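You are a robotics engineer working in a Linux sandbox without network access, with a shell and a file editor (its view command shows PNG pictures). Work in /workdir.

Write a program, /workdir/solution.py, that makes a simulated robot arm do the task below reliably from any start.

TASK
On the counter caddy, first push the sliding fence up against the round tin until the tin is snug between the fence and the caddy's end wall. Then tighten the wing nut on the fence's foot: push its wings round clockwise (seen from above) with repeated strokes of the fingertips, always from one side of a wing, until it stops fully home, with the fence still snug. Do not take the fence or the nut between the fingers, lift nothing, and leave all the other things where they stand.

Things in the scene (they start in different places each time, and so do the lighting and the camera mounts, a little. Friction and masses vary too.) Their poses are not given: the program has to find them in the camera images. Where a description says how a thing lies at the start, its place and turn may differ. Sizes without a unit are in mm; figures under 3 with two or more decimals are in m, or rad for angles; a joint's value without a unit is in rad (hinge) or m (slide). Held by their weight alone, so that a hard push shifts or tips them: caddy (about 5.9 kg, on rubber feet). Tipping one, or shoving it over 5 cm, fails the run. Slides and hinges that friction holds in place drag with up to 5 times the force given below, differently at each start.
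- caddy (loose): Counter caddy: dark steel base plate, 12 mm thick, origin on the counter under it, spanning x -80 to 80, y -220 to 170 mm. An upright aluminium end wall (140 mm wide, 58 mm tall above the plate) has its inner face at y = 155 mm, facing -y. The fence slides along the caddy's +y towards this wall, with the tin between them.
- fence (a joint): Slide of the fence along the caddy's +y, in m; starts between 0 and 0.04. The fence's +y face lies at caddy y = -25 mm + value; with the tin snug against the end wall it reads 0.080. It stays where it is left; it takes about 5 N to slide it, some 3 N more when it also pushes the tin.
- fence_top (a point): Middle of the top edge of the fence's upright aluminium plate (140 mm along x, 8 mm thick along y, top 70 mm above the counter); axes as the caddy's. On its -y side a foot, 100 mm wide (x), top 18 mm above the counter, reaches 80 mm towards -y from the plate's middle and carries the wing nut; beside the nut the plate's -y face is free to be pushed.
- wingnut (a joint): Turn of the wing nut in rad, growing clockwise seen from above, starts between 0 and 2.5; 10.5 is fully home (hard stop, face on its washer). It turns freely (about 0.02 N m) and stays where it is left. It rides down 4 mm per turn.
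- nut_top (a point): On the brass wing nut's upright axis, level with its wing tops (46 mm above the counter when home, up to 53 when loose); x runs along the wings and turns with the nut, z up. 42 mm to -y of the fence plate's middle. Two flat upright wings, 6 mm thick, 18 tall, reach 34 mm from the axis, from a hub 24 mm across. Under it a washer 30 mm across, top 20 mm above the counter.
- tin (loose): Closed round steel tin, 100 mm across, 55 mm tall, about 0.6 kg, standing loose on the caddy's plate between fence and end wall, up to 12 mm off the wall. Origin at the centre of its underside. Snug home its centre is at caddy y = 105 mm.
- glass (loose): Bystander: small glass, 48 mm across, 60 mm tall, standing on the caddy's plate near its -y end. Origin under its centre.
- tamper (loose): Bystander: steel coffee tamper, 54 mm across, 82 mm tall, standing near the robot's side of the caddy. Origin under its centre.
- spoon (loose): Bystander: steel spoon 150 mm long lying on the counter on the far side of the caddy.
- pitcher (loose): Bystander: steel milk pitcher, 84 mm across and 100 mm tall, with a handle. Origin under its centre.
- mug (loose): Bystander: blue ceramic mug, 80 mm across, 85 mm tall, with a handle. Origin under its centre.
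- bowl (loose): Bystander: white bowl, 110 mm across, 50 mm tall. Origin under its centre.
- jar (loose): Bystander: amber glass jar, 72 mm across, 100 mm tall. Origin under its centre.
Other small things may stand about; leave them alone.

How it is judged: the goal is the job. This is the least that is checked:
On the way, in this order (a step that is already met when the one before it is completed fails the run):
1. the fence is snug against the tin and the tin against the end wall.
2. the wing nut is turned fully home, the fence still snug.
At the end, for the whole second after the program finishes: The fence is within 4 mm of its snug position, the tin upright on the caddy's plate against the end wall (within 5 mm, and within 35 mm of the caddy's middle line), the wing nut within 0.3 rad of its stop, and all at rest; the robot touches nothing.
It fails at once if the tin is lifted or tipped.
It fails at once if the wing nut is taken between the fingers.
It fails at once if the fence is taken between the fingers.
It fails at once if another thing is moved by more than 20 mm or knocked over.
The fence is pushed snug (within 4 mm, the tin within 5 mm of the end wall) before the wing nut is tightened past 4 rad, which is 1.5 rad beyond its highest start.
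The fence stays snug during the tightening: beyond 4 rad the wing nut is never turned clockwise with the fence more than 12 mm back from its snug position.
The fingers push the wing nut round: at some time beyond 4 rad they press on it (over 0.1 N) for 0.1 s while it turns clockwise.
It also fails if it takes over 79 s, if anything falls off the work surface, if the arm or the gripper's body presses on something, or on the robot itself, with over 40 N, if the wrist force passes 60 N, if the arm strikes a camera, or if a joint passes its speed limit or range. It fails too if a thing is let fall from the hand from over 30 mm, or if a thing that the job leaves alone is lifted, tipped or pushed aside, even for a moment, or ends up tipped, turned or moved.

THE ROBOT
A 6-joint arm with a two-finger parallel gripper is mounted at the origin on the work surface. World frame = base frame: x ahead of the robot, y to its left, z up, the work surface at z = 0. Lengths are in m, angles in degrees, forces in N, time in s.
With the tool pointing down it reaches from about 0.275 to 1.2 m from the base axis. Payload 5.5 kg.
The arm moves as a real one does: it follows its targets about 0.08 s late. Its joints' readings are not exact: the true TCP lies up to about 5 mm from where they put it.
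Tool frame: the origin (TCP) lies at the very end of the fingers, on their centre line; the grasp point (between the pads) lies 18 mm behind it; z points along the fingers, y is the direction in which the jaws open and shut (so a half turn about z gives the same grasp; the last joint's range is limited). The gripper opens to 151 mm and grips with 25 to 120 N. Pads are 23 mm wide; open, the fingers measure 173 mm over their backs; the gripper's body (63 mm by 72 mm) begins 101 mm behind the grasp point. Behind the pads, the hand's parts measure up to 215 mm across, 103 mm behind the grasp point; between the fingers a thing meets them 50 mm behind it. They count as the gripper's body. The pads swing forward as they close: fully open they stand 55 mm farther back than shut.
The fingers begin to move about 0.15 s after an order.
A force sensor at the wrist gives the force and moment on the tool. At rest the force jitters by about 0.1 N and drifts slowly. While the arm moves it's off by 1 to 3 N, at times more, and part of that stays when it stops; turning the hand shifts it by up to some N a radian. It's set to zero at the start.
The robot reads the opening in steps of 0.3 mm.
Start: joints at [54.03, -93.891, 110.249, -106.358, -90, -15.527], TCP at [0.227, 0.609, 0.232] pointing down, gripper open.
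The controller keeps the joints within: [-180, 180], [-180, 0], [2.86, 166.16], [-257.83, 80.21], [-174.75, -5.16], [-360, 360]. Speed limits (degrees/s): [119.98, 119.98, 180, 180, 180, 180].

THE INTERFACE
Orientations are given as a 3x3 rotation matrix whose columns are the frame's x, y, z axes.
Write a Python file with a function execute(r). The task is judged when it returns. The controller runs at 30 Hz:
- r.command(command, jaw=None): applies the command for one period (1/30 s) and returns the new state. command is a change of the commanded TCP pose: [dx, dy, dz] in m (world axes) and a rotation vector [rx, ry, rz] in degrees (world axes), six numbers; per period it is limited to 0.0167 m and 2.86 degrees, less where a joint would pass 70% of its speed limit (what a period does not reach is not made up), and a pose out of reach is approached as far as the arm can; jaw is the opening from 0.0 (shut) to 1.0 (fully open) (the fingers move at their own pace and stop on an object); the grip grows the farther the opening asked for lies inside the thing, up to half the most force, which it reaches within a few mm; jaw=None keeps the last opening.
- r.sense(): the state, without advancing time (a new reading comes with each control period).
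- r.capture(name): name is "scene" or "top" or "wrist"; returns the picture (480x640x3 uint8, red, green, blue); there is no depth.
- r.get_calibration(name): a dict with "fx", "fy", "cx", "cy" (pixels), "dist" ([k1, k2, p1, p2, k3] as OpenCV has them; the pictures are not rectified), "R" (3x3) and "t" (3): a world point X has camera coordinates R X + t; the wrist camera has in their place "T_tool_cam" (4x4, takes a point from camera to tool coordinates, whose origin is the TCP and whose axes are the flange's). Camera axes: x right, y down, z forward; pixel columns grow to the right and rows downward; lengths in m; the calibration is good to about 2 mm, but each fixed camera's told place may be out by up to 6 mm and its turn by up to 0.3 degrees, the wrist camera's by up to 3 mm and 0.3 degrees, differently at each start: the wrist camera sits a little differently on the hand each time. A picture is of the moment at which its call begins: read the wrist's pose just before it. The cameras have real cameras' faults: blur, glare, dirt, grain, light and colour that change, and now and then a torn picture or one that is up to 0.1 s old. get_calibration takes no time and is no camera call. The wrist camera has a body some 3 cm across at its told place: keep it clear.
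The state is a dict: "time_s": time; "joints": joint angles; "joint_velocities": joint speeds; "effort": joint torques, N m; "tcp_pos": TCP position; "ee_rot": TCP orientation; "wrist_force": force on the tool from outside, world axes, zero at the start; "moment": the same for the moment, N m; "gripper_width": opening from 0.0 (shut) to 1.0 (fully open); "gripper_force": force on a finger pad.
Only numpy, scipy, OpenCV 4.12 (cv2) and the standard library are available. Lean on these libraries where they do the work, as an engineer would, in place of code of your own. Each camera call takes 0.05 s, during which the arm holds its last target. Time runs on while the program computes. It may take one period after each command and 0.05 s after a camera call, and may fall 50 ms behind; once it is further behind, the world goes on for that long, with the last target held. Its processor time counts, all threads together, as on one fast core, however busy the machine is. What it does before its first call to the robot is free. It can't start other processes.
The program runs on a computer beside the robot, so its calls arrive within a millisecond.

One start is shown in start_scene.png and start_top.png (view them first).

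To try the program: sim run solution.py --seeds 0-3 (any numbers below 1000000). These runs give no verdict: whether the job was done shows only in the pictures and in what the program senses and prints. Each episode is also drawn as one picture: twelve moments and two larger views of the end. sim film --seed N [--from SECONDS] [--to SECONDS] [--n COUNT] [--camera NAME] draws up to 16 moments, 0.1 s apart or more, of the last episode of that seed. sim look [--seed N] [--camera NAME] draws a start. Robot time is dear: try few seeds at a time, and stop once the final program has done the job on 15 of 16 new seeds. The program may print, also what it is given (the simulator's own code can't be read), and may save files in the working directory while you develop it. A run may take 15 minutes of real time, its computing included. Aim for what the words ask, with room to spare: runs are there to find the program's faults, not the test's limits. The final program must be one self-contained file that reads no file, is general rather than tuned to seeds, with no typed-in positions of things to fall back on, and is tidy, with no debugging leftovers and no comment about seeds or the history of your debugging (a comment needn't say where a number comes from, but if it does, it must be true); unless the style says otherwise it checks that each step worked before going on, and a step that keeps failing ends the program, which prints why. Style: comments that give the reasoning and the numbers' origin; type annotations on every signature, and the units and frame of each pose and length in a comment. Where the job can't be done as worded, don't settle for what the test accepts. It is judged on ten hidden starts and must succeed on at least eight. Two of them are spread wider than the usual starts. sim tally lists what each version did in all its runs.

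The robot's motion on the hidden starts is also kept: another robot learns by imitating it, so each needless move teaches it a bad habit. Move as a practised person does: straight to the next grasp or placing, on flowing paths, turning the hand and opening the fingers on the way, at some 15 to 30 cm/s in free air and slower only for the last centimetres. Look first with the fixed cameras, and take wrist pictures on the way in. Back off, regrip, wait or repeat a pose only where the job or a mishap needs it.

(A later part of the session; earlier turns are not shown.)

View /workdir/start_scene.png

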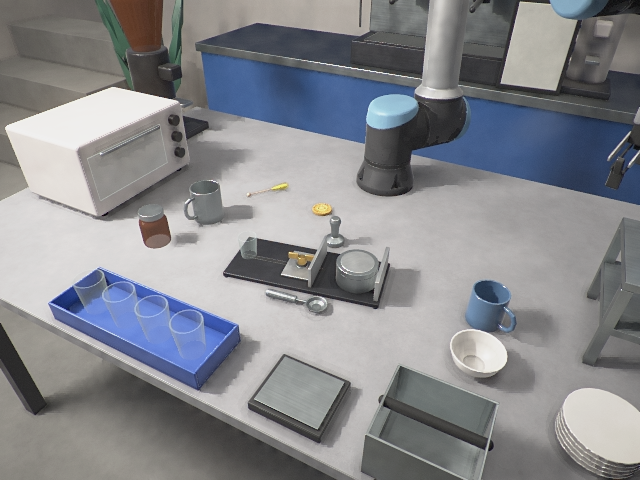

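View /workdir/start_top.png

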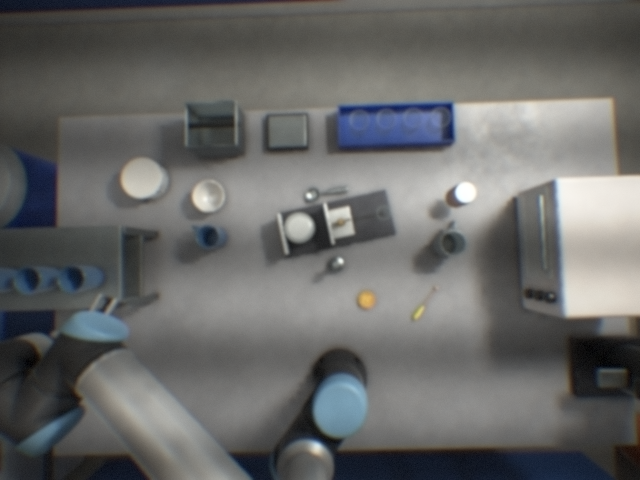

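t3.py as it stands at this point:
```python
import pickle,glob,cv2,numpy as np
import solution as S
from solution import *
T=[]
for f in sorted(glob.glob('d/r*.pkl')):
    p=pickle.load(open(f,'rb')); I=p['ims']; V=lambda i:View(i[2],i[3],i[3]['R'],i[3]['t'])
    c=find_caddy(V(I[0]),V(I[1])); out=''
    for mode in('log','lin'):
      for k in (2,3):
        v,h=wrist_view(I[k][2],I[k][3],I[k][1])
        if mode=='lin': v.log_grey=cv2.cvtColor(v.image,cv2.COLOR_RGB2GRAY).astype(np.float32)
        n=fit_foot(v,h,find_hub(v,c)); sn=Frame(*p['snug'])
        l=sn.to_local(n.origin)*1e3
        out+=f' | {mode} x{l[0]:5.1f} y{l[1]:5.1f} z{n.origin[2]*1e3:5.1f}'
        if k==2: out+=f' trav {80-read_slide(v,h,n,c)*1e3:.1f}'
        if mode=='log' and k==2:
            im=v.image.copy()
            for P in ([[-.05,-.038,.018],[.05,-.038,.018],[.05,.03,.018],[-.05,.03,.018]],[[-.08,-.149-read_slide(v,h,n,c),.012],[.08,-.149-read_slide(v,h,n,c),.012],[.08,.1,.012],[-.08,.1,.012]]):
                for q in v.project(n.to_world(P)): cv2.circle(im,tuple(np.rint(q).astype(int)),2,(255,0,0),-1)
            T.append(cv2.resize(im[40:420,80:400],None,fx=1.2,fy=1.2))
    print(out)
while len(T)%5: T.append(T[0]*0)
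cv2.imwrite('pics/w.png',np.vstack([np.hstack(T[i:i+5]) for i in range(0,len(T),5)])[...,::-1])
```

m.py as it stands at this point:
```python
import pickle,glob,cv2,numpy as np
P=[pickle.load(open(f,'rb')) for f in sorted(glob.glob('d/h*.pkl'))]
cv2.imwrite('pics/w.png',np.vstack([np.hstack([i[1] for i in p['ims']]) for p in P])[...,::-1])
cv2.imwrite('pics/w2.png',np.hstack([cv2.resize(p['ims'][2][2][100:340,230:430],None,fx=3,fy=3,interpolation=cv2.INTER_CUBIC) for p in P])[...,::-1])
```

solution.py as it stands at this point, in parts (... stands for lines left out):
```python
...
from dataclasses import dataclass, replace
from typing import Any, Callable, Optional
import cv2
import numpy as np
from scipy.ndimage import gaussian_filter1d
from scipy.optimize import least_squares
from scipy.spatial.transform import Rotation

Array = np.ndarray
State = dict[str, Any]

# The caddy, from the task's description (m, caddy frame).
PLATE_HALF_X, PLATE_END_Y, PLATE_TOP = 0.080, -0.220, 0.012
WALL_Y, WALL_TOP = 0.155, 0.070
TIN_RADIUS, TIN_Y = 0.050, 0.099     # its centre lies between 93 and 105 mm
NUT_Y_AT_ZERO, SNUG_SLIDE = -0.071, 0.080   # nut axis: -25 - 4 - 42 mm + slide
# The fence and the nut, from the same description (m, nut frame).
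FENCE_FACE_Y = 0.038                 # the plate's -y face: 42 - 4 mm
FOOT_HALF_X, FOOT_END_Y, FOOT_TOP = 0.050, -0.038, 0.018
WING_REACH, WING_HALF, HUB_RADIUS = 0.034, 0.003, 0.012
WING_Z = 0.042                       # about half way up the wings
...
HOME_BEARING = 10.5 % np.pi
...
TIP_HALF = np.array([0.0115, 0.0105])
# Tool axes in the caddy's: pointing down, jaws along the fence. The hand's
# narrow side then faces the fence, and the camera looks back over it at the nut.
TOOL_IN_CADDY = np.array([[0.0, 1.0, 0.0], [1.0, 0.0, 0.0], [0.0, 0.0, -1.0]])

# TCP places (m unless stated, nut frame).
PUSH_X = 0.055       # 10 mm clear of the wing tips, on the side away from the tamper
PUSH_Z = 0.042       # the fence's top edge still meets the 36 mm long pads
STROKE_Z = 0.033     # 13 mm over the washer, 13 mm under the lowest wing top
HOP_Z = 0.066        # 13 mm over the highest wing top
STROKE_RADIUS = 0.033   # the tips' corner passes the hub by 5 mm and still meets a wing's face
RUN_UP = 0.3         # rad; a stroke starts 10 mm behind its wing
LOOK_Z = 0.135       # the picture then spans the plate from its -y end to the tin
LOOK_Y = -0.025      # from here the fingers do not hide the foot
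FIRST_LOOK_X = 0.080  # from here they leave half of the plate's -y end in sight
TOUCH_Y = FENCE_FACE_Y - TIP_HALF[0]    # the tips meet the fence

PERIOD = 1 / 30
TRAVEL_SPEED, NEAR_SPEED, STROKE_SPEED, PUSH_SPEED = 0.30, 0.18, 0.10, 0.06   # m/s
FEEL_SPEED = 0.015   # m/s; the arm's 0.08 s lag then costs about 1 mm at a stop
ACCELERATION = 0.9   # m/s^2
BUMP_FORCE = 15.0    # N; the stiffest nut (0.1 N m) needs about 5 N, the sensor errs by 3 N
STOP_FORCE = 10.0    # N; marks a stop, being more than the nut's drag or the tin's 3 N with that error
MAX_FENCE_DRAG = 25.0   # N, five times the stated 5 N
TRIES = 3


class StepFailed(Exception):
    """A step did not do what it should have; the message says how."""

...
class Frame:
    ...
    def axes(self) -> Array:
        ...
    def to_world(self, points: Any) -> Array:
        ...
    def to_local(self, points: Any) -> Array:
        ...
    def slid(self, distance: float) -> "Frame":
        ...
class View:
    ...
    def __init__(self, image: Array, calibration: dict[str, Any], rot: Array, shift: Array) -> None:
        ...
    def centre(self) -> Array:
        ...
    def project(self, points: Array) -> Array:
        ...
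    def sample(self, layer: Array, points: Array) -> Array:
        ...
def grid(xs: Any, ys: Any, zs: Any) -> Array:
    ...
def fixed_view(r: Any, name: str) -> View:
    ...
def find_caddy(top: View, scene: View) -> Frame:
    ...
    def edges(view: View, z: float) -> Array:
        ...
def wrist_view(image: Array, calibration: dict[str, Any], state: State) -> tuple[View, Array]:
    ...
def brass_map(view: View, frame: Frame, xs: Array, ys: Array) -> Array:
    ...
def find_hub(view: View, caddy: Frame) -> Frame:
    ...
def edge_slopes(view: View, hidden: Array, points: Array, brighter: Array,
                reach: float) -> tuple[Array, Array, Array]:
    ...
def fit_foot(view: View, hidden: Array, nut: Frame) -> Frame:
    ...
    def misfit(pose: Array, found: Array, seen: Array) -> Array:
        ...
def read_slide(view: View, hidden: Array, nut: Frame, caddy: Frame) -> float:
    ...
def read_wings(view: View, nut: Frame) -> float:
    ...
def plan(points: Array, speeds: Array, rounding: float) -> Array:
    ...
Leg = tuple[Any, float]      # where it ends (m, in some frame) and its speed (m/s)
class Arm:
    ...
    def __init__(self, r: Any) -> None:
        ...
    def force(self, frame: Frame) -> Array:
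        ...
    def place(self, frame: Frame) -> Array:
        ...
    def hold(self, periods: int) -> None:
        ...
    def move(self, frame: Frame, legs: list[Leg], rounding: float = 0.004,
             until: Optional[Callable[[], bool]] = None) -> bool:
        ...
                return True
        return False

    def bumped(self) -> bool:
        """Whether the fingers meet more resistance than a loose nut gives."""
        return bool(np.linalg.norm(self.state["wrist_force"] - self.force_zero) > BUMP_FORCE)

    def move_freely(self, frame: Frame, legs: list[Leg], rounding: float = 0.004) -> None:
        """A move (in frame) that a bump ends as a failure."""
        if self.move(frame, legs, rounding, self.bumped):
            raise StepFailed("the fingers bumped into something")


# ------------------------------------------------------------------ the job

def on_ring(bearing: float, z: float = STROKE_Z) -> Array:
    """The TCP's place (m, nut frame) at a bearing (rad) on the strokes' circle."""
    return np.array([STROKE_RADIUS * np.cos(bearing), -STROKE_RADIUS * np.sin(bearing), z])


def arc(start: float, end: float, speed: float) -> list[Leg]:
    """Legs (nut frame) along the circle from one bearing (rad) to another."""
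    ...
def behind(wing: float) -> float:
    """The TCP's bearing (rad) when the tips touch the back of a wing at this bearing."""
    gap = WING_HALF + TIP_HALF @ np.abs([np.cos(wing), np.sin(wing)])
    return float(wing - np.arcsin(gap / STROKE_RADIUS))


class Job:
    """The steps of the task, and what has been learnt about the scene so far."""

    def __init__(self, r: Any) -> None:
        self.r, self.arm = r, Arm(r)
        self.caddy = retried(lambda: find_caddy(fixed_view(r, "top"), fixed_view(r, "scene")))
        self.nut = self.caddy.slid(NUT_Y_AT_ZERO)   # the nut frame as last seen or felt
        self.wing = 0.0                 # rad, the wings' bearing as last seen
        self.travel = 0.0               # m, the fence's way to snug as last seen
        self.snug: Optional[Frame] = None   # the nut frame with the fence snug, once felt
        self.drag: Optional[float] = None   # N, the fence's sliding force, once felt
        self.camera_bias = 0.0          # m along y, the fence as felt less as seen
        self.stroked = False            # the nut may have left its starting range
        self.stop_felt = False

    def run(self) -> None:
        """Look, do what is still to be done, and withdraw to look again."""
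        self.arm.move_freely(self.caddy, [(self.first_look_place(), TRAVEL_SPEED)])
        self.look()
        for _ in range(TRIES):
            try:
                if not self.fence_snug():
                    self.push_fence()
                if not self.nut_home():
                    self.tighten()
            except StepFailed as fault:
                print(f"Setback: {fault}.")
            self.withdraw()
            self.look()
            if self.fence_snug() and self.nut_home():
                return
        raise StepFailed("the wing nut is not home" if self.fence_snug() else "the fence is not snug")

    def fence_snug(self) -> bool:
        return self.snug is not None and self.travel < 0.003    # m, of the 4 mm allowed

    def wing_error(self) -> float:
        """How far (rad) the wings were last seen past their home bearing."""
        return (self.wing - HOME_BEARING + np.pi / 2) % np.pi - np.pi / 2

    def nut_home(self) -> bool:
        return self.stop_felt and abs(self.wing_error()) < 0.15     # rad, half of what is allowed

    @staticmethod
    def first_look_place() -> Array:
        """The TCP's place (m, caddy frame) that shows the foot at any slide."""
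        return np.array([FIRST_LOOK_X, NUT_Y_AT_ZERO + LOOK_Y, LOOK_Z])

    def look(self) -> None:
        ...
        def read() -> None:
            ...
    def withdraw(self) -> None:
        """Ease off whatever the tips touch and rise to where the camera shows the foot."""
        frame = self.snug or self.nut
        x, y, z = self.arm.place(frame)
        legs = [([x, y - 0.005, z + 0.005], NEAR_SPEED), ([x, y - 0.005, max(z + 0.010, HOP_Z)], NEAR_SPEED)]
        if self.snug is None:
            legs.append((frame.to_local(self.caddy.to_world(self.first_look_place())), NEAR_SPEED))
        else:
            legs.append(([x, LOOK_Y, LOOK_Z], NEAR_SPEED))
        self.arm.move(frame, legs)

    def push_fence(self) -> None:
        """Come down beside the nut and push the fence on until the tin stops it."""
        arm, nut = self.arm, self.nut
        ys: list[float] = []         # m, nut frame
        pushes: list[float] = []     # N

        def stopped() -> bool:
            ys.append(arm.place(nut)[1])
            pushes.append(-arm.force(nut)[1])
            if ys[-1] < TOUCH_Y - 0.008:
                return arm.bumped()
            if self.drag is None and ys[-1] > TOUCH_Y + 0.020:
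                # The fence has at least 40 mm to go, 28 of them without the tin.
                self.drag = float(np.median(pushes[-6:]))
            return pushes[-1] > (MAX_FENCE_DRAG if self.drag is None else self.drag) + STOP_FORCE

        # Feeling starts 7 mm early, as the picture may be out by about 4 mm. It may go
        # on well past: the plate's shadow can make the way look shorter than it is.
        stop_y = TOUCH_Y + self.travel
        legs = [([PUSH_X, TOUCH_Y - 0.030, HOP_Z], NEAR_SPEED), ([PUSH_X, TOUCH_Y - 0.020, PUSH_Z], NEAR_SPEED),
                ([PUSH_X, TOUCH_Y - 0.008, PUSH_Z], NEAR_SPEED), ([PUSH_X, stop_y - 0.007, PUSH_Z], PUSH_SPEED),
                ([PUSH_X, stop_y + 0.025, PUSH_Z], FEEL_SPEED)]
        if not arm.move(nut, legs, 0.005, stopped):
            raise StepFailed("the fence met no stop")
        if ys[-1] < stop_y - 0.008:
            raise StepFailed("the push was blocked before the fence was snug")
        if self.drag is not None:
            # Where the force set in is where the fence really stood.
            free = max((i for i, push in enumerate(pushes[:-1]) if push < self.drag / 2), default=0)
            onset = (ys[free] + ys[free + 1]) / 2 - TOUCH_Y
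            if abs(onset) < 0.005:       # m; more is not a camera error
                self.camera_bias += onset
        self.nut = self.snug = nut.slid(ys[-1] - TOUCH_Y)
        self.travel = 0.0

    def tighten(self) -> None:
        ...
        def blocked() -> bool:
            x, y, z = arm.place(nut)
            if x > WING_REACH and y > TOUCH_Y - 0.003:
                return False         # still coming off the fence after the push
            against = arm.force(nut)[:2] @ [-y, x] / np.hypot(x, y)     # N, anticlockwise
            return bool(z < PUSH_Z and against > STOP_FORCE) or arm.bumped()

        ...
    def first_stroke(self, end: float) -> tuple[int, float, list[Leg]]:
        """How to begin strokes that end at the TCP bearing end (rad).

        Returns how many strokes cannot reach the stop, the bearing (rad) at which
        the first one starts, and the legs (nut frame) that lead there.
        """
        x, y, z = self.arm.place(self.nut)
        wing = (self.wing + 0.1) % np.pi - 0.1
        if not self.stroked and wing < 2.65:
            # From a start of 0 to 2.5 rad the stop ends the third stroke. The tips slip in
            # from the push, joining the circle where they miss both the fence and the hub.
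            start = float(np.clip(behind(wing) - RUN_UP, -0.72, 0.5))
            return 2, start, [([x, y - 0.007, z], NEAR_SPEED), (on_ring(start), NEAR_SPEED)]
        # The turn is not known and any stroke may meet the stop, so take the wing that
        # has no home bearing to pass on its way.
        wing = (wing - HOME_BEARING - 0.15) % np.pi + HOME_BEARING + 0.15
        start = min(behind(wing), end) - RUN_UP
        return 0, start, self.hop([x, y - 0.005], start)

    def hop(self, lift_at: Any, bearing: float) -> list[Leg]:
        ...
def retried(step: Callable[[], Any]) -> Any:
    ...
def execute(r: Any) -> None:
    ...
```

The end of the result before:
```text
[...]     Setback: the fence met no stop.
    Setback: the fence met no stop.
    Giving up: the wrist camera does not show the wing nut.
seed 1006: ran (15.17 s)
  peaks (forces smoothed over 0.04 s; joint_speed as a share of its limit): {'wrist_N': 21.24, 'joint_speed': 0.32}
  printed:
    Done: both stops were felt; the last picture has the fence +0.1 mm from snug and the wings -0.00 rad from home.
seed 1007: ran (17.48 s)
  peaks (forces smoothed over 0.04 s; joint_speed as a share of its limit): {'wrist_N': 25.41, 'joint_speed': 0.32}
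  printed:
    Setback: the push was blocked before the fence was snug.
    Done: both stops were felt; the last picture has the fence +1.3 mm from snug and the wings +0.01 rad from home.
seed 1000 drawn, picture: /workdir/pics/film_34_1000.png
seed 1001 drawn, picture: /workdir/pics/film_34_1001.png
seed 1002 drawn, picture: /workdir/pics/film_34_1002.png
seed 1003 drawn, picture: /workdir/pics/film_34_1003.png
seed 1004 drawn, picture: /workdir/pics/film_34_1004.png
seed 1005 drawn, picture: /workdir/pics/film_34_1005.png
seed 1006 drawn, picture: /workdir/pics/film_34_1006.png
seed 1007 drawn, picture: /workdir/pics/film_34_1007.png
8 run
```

```bash
cd /workdir; mkdir -p d/old; mv d/r*.pkl d/old; sh mk.sh; for s in 1001 1005 1007; do sim run dev.py --seeds $s | grep -v -e drawn -e ' run$'; done; python3 t3.py; python3 - <<'E'
import pickle,glob,cv2,numpy as np
R=[]
for f in sorted(glob.glob('d/r*.pkl')):
    I=pickle.load(open(f,'rb'))['ims']; R.append(np.hstack([I[k][2] for k in (2,3,4)]))
cv2.imwrite('pics/w2.png',np.vstack(R)[...,::-1])
E
```

View /workdir/pics/w2.png

```text
seed 1001: ran (15.83 s, 0.05 s of it while the program computed)
  peaks (forces smoothed over 0.04 s; joint_speed as a share of its limit): {'wrist_N': 19.93, 'joint_speed': 0.32}
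  printed:
    look t=3.3 nut=[514.8 -68.7  -1.5] yaw=14.6 wing=51.1 travel=78.8
    push_fence t=7.7 felt-seen=-78.8 bias=0.0 drag=12.676423752685684 peak=[ 5.1 18.9 11.6]
    Setback: the fence met no stop.
    look t=9.3 nut=[489.4  29.   -2. ] yaw=16.1 wing=66.9 travel=-3.1
    push_fence t=12.7 felt-seen=3.1 bias=0.0 drag=12.676423752685684 peak=[ 1.7 19.1  9.9]
    Setback: the fence met no stop.
    look t=14.4 nut=[489.4  29.   -2. ] yaw=16.1 wing=66.9 travel=-3.1
    Giving up: the wrist camera does not show the wing nut.
seed 1005: ran (15.71 s, 0.06 s of it while the program computed)
  peaks (forces smoothed over 0.04 s; joint_speed as a share of its limit): {'wrist_N': 21.06, 'joint_speed': 0.27}
  printed:
    look t=3.5 nut=[613.2 -43.2  -0.7] yaw=5.7 wing=74.8 travel=65.7
    push_fence t=7.7 felt-seen=-65.7 bias=0.0 drag=12.549718496730714 peak=[ 3.1 20.2  8.5]
    Setback: the fence met no stop.
    look t=9.3 nut=[ 6.05e+02  4.88e+01 -6.00e-01] yaw=6.6 wing=85.4 travel=-6.9
    push_fence t=12.6 felt-seen=6.9 bias=0.0 drag=12.549718496730714 peak=[ 1.8 22.3  4.6]
    Setback: the fence met no stop.
    look t=14.3 nut=[ 6.05e+02  4.88e+01 -6.00e-01] yaw=6.6 wing=85.4 travel=-6.9
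    Giving up: the wrist camera does not show the wing nut.
seed 1007: ran (14.76 s, 0.06 s of it while the program computed)
  peaks (forces smoothed over 0.04 s; joint_speed as a share of its limit): {'wrist_N': 16.98, 'joint_speed': 0.32}
  printed:
    look t=3.4 nut=[496.1 -55.3  -1.7] yaw=-12.3 wing=112.6 travel=37.5
    push_fence t=5.9 felt-seen=3.4 bias=-3.4 drag=7.826980816790903 peak=[ 1.1 18.4  2.1]
    tighten t=12.4 bearing=214.8 freeF=[1.9 2.1 2.3] endF=[ -4.7 -12.1   0.4]
    look t=13.4 nut=[504.7 -15.8  -3. ] yaw=-12.2 wing=61.9 travel=0.6
    Done: both stops were felt; the last picture has the fence +0.6 mm from snug and the wings +0.01 rad from home.
Traceback (most recent call last):
  File "/workdir/t3.py", line 12, in <module>
    n=fit_foot(v,h,find_hub(v,c)); sn=Frame(*p['snug'])
                                      ~~~~~^^^^^^^^^^^^
TypeError: solution.Frame() argument after * must be an iterable, not NoneType
Traceback (most recent call last):
  File "<stdin>", line 4, in <module>
IndexError: list index out of range
```

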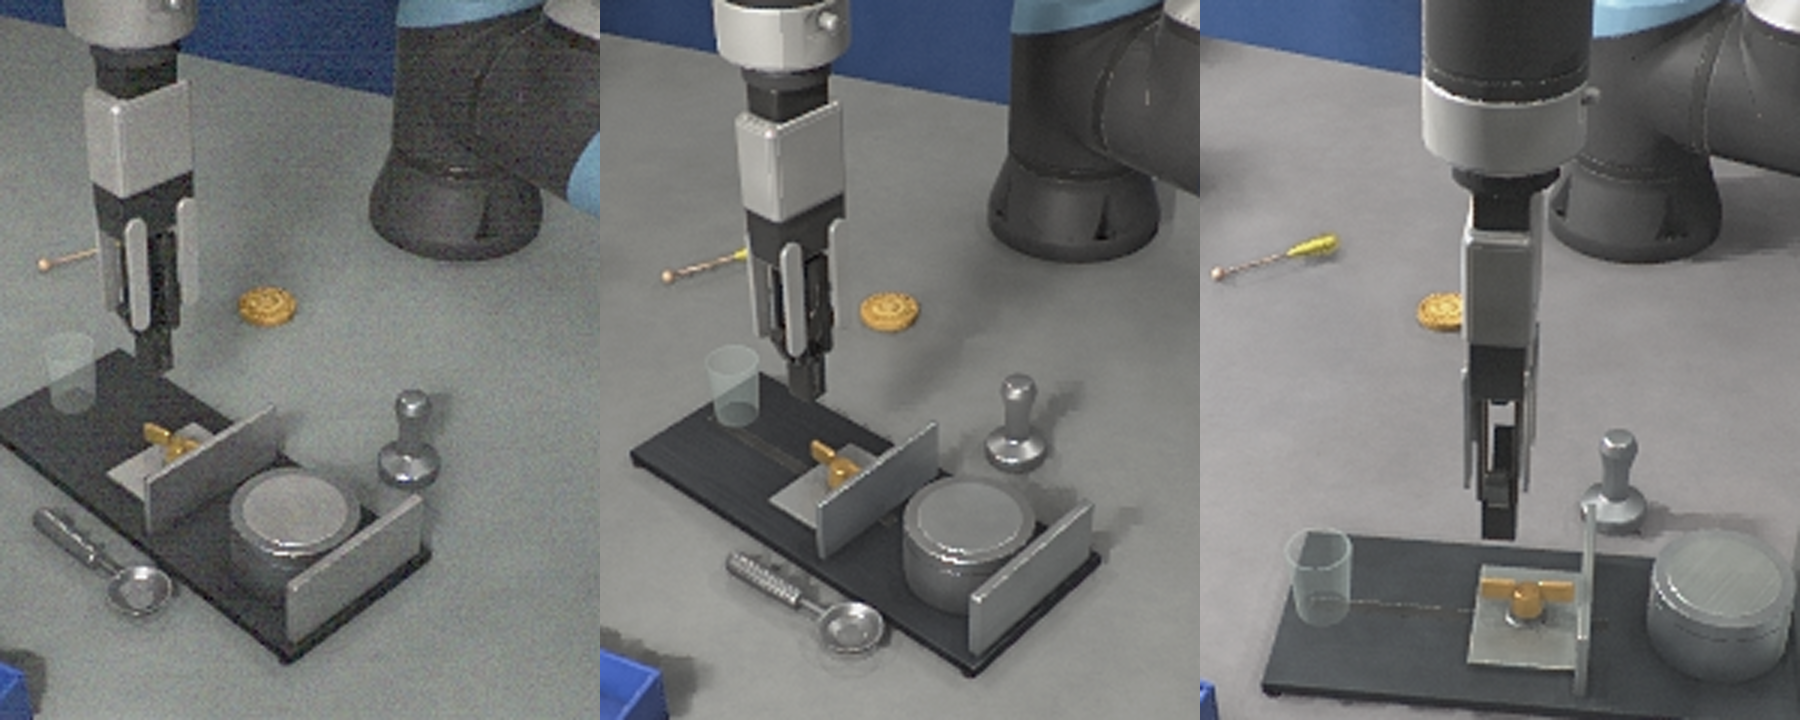

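```bash
cd /workdir; cat > t4.py <<'E'
import pickle,glob,numpy as np,sys
from solution import *
np.set_printoptions(suppress=True,linewidth=250)
fs=sorted(glob.glob(sys.argv[1]),key=lambda f:f.split('/')[-1])
W=np.full((330*((len(fs)+2)//3),1920,3),255,np.uint8); ims=[]
for k,f in enumerate(fs):
    p=pickle.load(open(f,'rb')); I=p['ims']; V=lambda i:View(i[2],i[3],i[3]['R'],i[3]['t'])
    c=find_caddy(V(I[0]),V(I[1])); v,h=wrist_view(I[2][2],I[2][3],I[2][1]); n=fit_foot(v,h,find_hub(v,c)); tr=.08-read_slide(v,h,n,c)
    L=p['log']; P=n.to_local(L[:,1:4]); F=L[:,4:]@n.axes
    i0=np.argmax((P[:,2]<.05)); i1=i0+np.argmax(np.diff(P[i0:,1])<-.0003)+2
    x=(P[i0:i1,1]-TOUCH_Y-tr)*1e3; y=-F[i0:i1,1]; ox,oy=640*(k%3)+460,330*(k//3)+300
    for g in range(0,26,5): cv2.line(W,(ox-450,oy-g*10),(ox+170,oy-g*10),(210,210,210))
    for g in range(-90,31,10): cv2.line(W,(ox+g*5,oy),(ox+g*5,oy-260),(0,0,255) if g==0 else (210,210,210))
    for a,b,z in zip(x,y,F[i0:i1,2]): cv2.circle(W,(int(ox+a*5),int(oy-b*10)),2,(0,0,0),-1); cv2.circle(W,(int(ox+a*5),int(oy-abs(z)*10)),1,(0,160,0),-1)
    cv2.putText(W,'%d travel %.1f'%(k,tr*1e3),(ox-440,oy-275),0,.6,(0,0,0))
    if len(I)>4: ims.append(np.hstack([I[2][2],I[3][2],I[4][2]]))
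cv2.imwrite('pics/w.png',W)
if ims: cv2.imwrite('pics/w2.png',np.vstack(ims[-2:])[...,::-1])
E
cp d/r*.pkl d/old/; python3 t4.py 'd/old/r*.pkl'
```

View /workdir/pics/w.png

View /workdir/pics/w2.png

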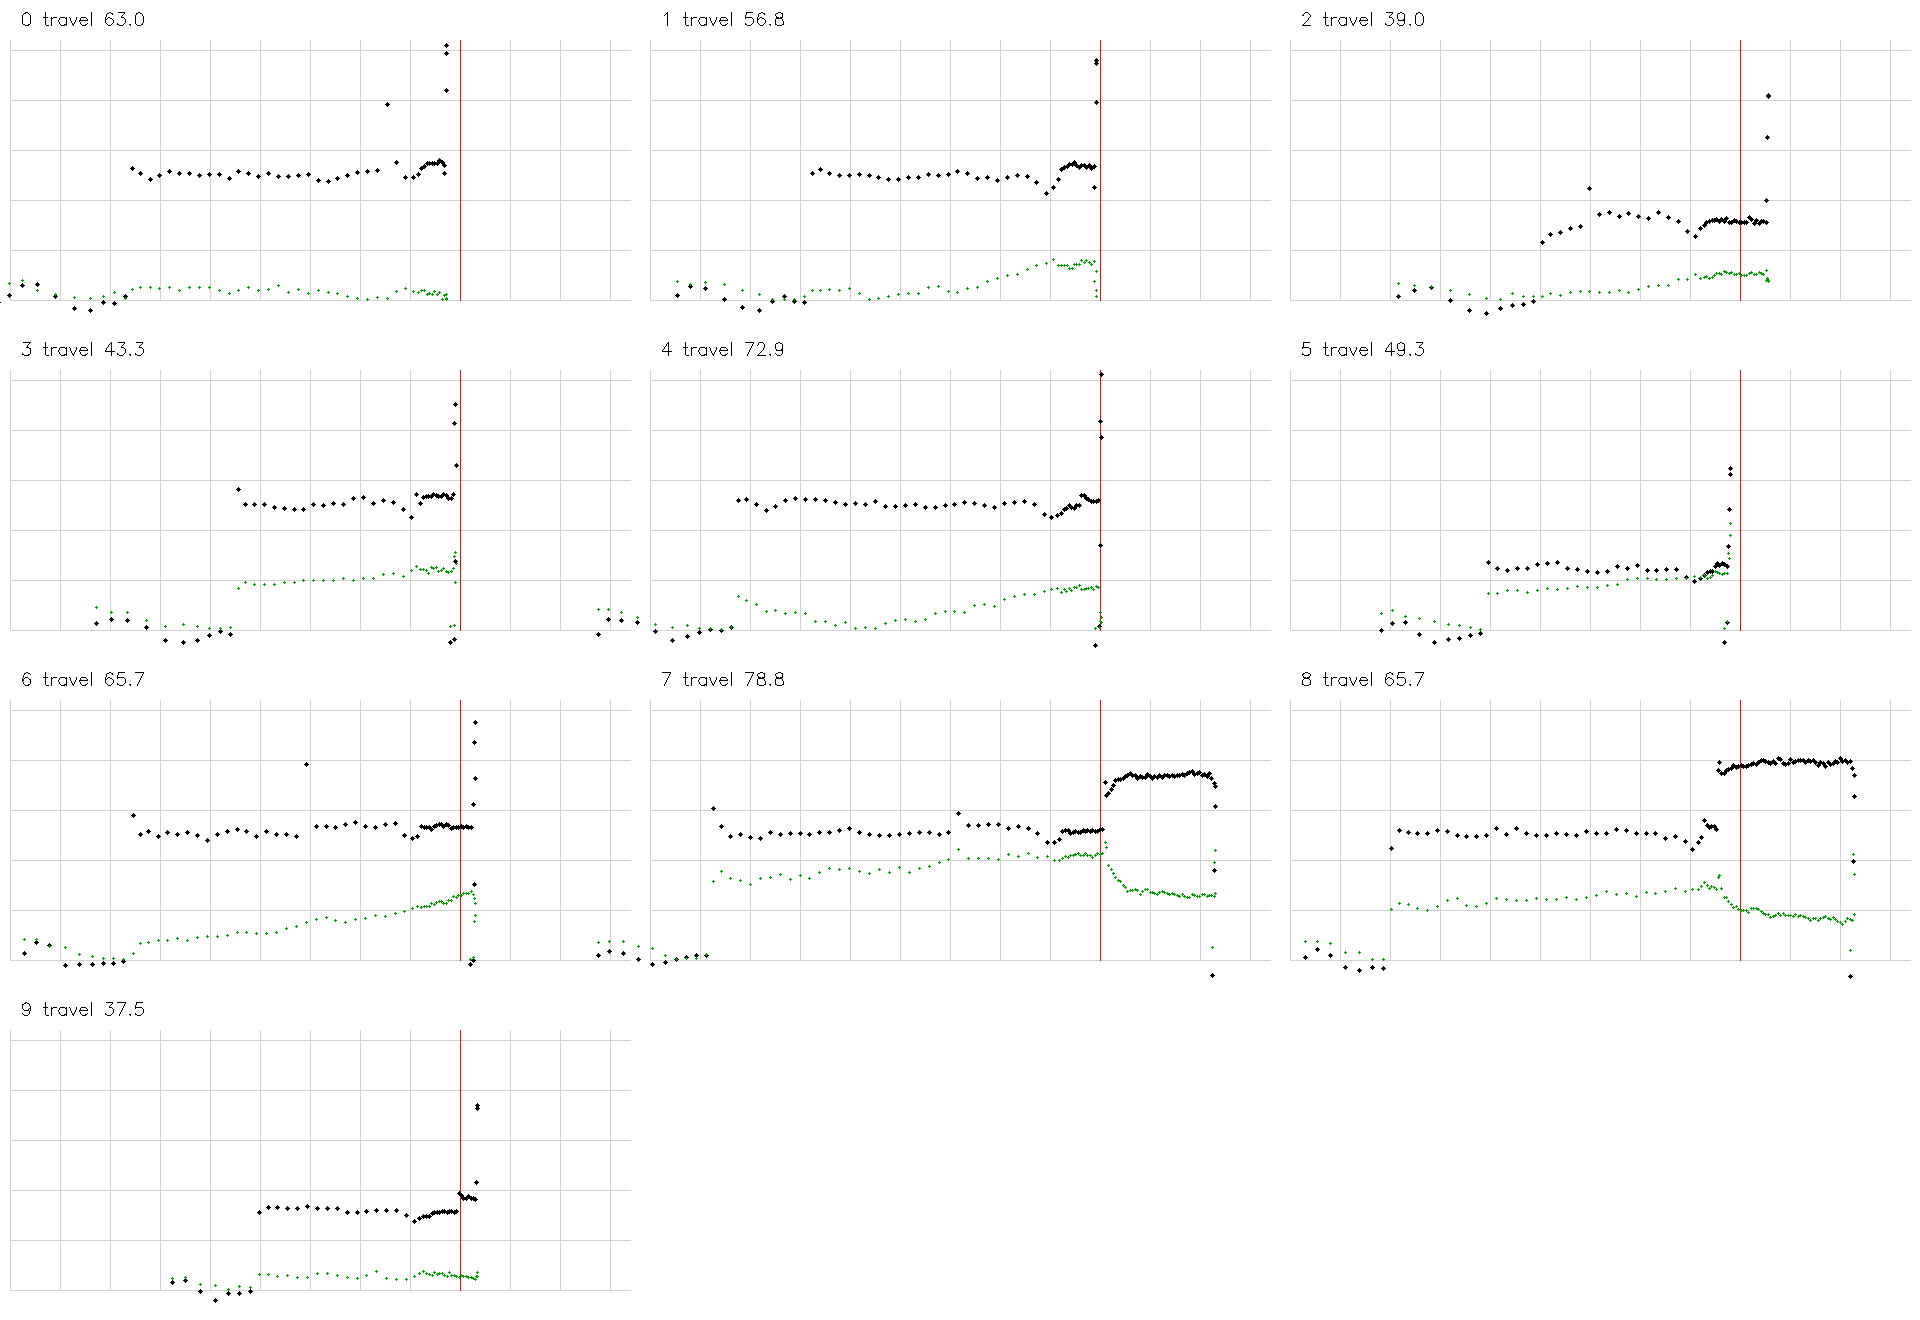

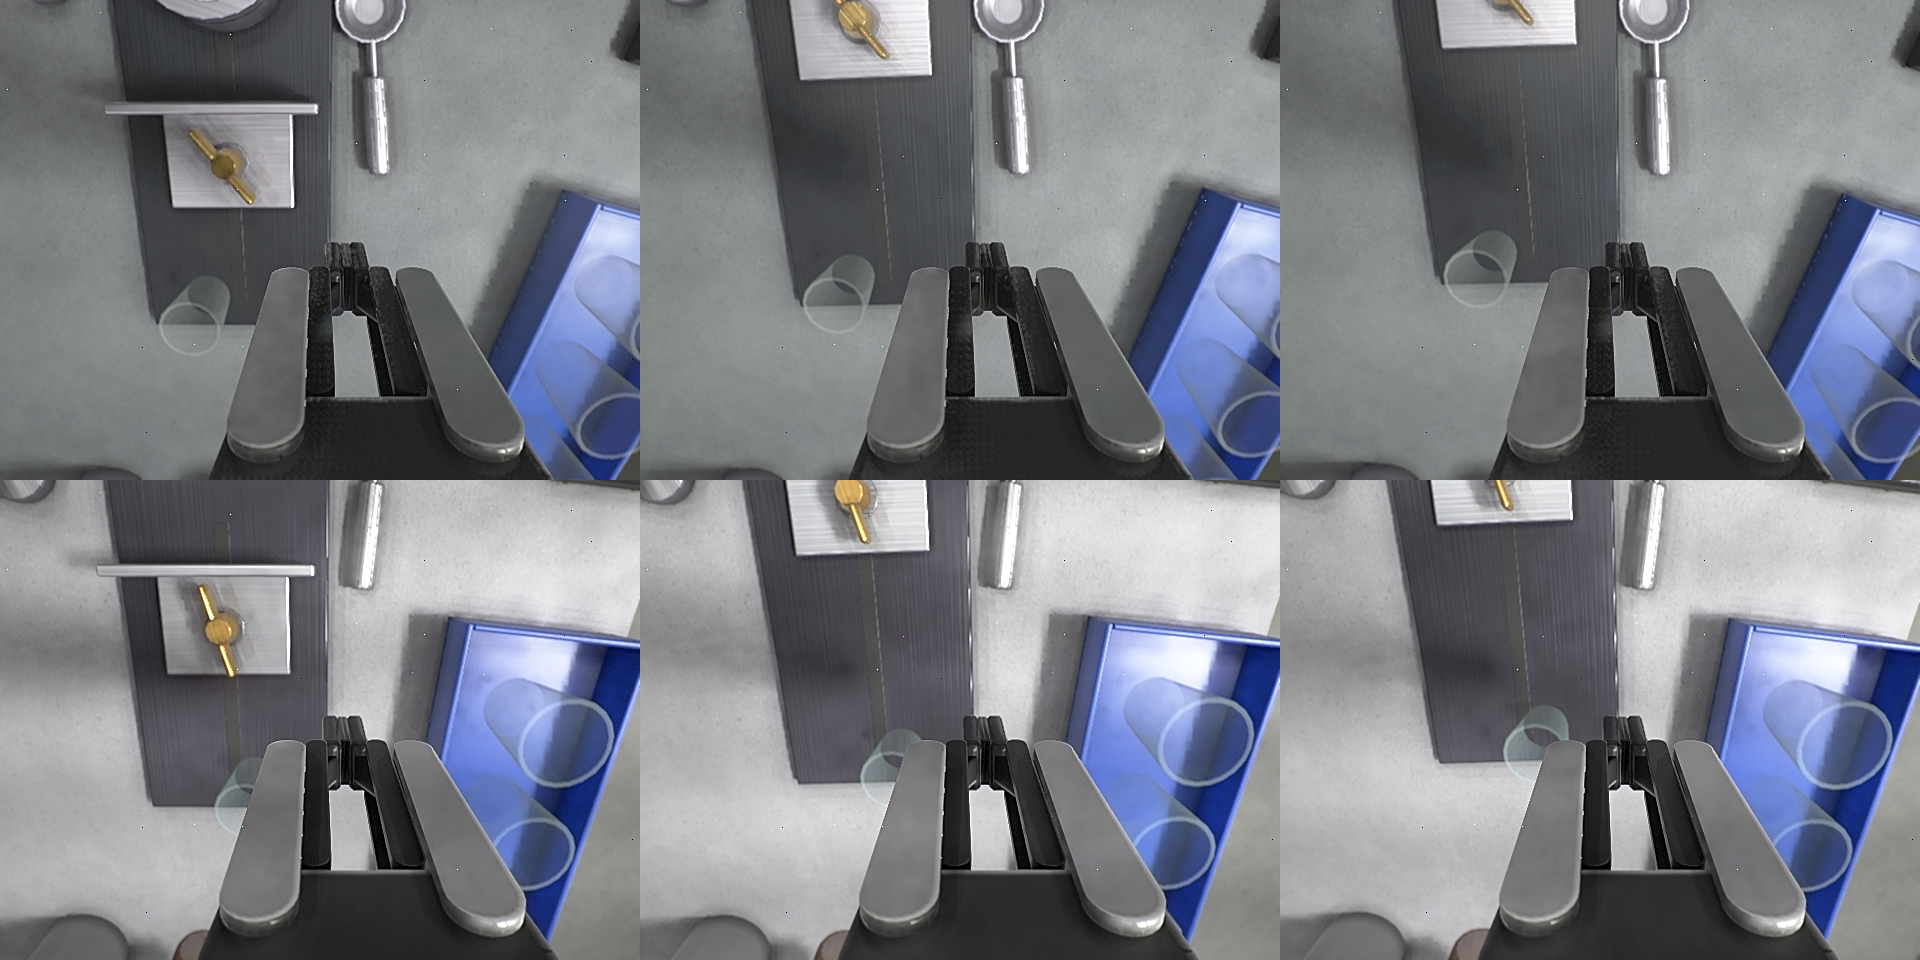

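```bash
cd /workdir; python3 - <<'E'
s=open('solution.py').read()
def rep(a,b):
    global s
    assert s.count(a)==1,a
    s=s.replace(a,b)
rep('''STOP_FORCE = 10.0    # N; marks a stop, being more than the nut's drag or the tin's 3 N with that error
''','''NUT_STOP_FORCE = 9.0    # N; just over that drag and error together
# The fence's stop must be told by a small rise over its drag: more than the tin's
# 3 N, but the whole caddy was measured to slide at as little as 19 N.
FENCE_STOP_RISE = 5.0   # N
''')
rep("against > STOP_FORCE","against > NUT_STOP_FORCE")
rep('''STROKE_Z = 0.033 ''','''PUSH_SINK = 0.003    # sinking during the push makes the pads' friction load the caddy's feet
STROKE_Z = 0.033 ''')
a=s.index("        def stopped()"); b=s.index("        if self.drag is not None:\n")
s=s[:a]+'''        def stopped() -> bool:
            ys.append(arm.place(nut)[1])
            pushes.append(-arm.force(nut)[1])
            if ys[-1] < TOUCH_Y - 0.008:
                return arm.bumped()
            if self.drag is None and ys[-1] > TOUCH_Y + 0.020:      # half of the shortest way
                self.drag = float(np.median(pushes[-6:]))
            # Two readings in a row, since the knock on meeting the tin lasts for one.
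            return min(pushes[-2:]) > (MAX_FENCE_DRAG if self.drag is None else self.drag) + FENCE_STOP_RISE

        # Feeling starts 7 mm early, as the picture may be out by about 4 mm. It goes on
        # for 12 mm past, as the plate's shadow can make the way look shorter than it is.
        stop_y = TOUCH_Y + max(self.travel, 0.0)
        legs = [([PUSH_X, TOUCH_Y - 0.030, HOP_Z], NEAR_SPEED),
                ([PUSH_X, TOUCH_Y - 0.020, PUSH_Z + PUSH_SINK], NEAR_SPEED),
                ([PUSH_X, TOUCH_Y - 0.008, PUSH_Z + PUSH_SINK], NEAR_SPEED),
                ([PUSH_X, stop_y - 0.007, PUSH_Z + PUSH_SINK / 3], PUSH_SPEED),
                ([PUSH_X, stop_y + 0.012, PUSH_Z], FEEL_SPEED)]
        felt = arm.move(nut, legs, 0.005, stopped)
        self.nut = nut.slid(max(ys[-1] - TOUCH_Y, 0.0))
        if not felt:
            raise StepFailed("the fence met no stop")
        if ys[-1] < stop_y - 0.008:
            raise StepFailed("the push was blocked before the fence was snug")
'''+s[b:]
rep('''        self.nut = self.snug = nut.slid(ys[-1] - TOUCH_Y)
        self.travel = 0.0
''','''        self.nut = self.snug = nut.slid(ys[-1] - TOUCH_Y)
        self.travel = 0.0
''')
a=s.index("        frame = self.snug or self.nut"); b=s.index("    def push_fence")
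s=s[:a]+'''        x, y, z = self.arm.place(self.nut)
        # Until the snug place has been felt, the plate's far end must be in sight as well.
        place = [FIRST_LOOK_X, LOOK_Y - 0.030, LOOK_Z] if self.snug is None else [x, LOOK_Y, LOOK_Z]
        self.arm.move(self.nut, [([x, y - 0.005, z + 0.005], NEAR_SPEED),
                                 ([x, y - 0.005, max(z + 0.010, HOP_Z)], NEAR_SPEED), (place, NEAR_SPEED)])

'''+s[b:]
a=s.index("    @staticmethod"); b=s.index("    def look(")
s=s[:a]+s[b:]
rep('''        self.arm.move_freely(self.caddy, [(self.first_look_place(), TRAVEL_SPEED)])
''','''        if self.arm.move(self.nut, [([FIRST_LOOK_X, LOOK_Y, LOOK_Z], TRAVEL_SPEED)], until=self.arm.bumped):
            raise StepFailed("the hand bumped into something on the way to the caddy")
''')
a=s.index("\n    def move_freely"); b=s.index("\n\n# ------------------------------------------------------------------ the job")
s=s[:a]+s[b:]
rep("# the nut frame as last seen or felt","# the nut frame as last seen or felt; at first, at slide 0")
rep("TIN_RADIUS, TIN_Y = 0.050, 0.099     # its centre lies between 93 and 105 mm","TIN_RADIUS, TIN_Y = 0.050, 0.099     # its centre is said to start between 93 and 105 mm")
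open('solution.py','w').write(s)
E
rm d/r*.pkl; sh mk.sh; for s in 1001-1002 1005 1007; do sim run dev.py --seeds $s | grep -v -e drawn -e ' run$'; done
(cat dev.py; cat <<'E'
_p0=Job.push_fence; _n=[0]
def _pf(self):
    _n[0]+=1
    if _n[0]==1: self.travel-=0.018
    _p0(self)
Job.push_fence=_pf
E
) > fault.py; sim run fault.py --seeds 1005;  python3 t4.py 'd/r*.pkl'
```

View /workdir/pics/w.png

```text
seed 1001: ran (15.35 s, 0.05 s of it while the program computed)
  peaks (forces smoothed over 0.04 s; joint_speed as a share of its limit): {'wrist_N': 23.9, 'joint_speed': 0.32}
  printed:
    look t=3.3 nut=[514.8 -68.7  -1.5] yaw=14.6 wing=51.1 travel=78.8
    push_fence t=6.3 felt-seen=1.3 bias=0.2 drag=12.652321702277652 peak=[ 6.3 23.6 12.3]
    tighten t=13.0 bearing=216.1 freeF=[2.1 2.  2.2] endF=[-3.7 -9.3 -1.4]
    look t=14.0 nut=[495.1   9.9  -1.9] yaw=14.8 wing=61.6 travel=-0.9
    Done: both stops were felt; the last picture has the fence -0.9 mm from snug and the wings +0.00 rad from home.
seed 1002: ran (14.89 s, 0.06 s of it while the program computed)
  peaks (forces smoothed over 0.04 s; joint_speed as a share of its limit): {'wrist_N': 27.58, 'joint_speed': 0.31}
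  printed:
    look t=3.3 nut=[511.  -52.7   0. ] yaw=-4.5 wing=86.1 travel=64.4
    push_fence t=6.0 felt-seen=0.1 bias=-0.3 drag=13.056309864125682 peak=[ 6.3 25.7 12.9]
    tighten t=12.5 bearing=214.3 freeF=[2.4 2.2 2.2] endF=[-3.4 -9.7 -0.4]
    look t=13.5 nut=[ 5.16e+02  1.19e+01 -5.00e-01] yaw=-4.3 wing=62.0 travel=-0.3
    Done: both stops were felt; the last picture has the fence -0.3 mm from snug and the wings +0.01 rad from home.
seed 1005: ran (14.86 s, 0.06 s of it while the program computed)
  peaks (forces smoothed over 0.04 s; joint_speed as a share of its limit): {'wrist_N': 24.98, 'joint_speed': 0.27}
  printed:
    look t=3.5 nut=[613.2 -43.2  -0.7] yaw=5.7 wing=74.8 travel=65.7
    push_fence t=5.9 felt-seen=-4.0 bias=0.0 drag=12.492524532175231 peak=[ 6.4 23.2 12. ]
    tighten t=12.5 bearing=216.0 freeF=[2.  2.5 2.3] endF=[-3.9 -8.9 -0.9]
    look t=13.5 nut=[607.   23.1  -1.2] yaw=5.7 wing=62.1 travel=-4.9
    Done: both stops were felt; the last picture has the fence -4.9 mm from snug and the wings +0.01 rad from home.
seed 1007: ran (14.76 s, 0.06 s of it while the program computed)
  peaks (forces smoothed over 0.04 s; joint_speed as a share of its limit): {'wrist_N': 23.97, 'joint_speed': 0.32}
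  printed:
    look t=3.4 nut=[496.1 -55.3  -1.7] yaw=-12.3 wing=112.6 travel=37.5
    push_fence t=5.9 felt-seen=3.6 bias=-2.7 drag=7.834730961565667 peak=[ 4.7 22.2 11.3]
    tighten t=12.4 bearing=214.3 freeF=[1.9 1.9 2.3] endF=[ -3.7 -10.1   0.2]
    look t=13.4 nut=[504.8 -15.1  -3. ] yaw=-12.2 wing=61.8 travel=-0.1
    Done: both stops were felt; the last picture has the fence -0.1 mm from snug and the wings +0.00 rad from home.
seed 1005: ran (18.04 s, 0.06 s of it while the program computed)
  peaks (forces smoothed over 0.04 s; joint_speed as a share of its limit): {'wrist_N': 23.87, 'joint_speed': 0.27}
  printed:
    look t=3.5 nut=[613.2 -43.2  -0.7] yaw=5.7 wing=74.8 travel=65.7
    push_fence t=6.5 felt-seen=9.9 bias=0.0 drag=12.489558765026787 peak=[ 6.1 15.8 11.8]
    Setback: the fence met no stop.
    look t=7.7 nut=[607.3  19.1  -0.8] yaw=5.8 wing=74.0 travel=2.9
    push_fence t=9.1 felt-seen=-3.8 bias=0.0 drag=12.489558765026787 peak=[ 7.8 21.8  9.1]
    tighten t=15.7 bearing=215.8 freeF=[2.2 3.1 2.3] endF=[ -4.4 -10.4  -0.1]
    look t=16.7 nut=[606.9  23.1  -1.2] yaw=5.8 wing=62.2 travel=-4.9
    Done: both stops were felt; the last picture has the fence -4.9 mm from snug and the wings +0.01 rad from home.
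seed 1005 drawn, picture: /workdir/pics/film_42_1005.png
1 run
```

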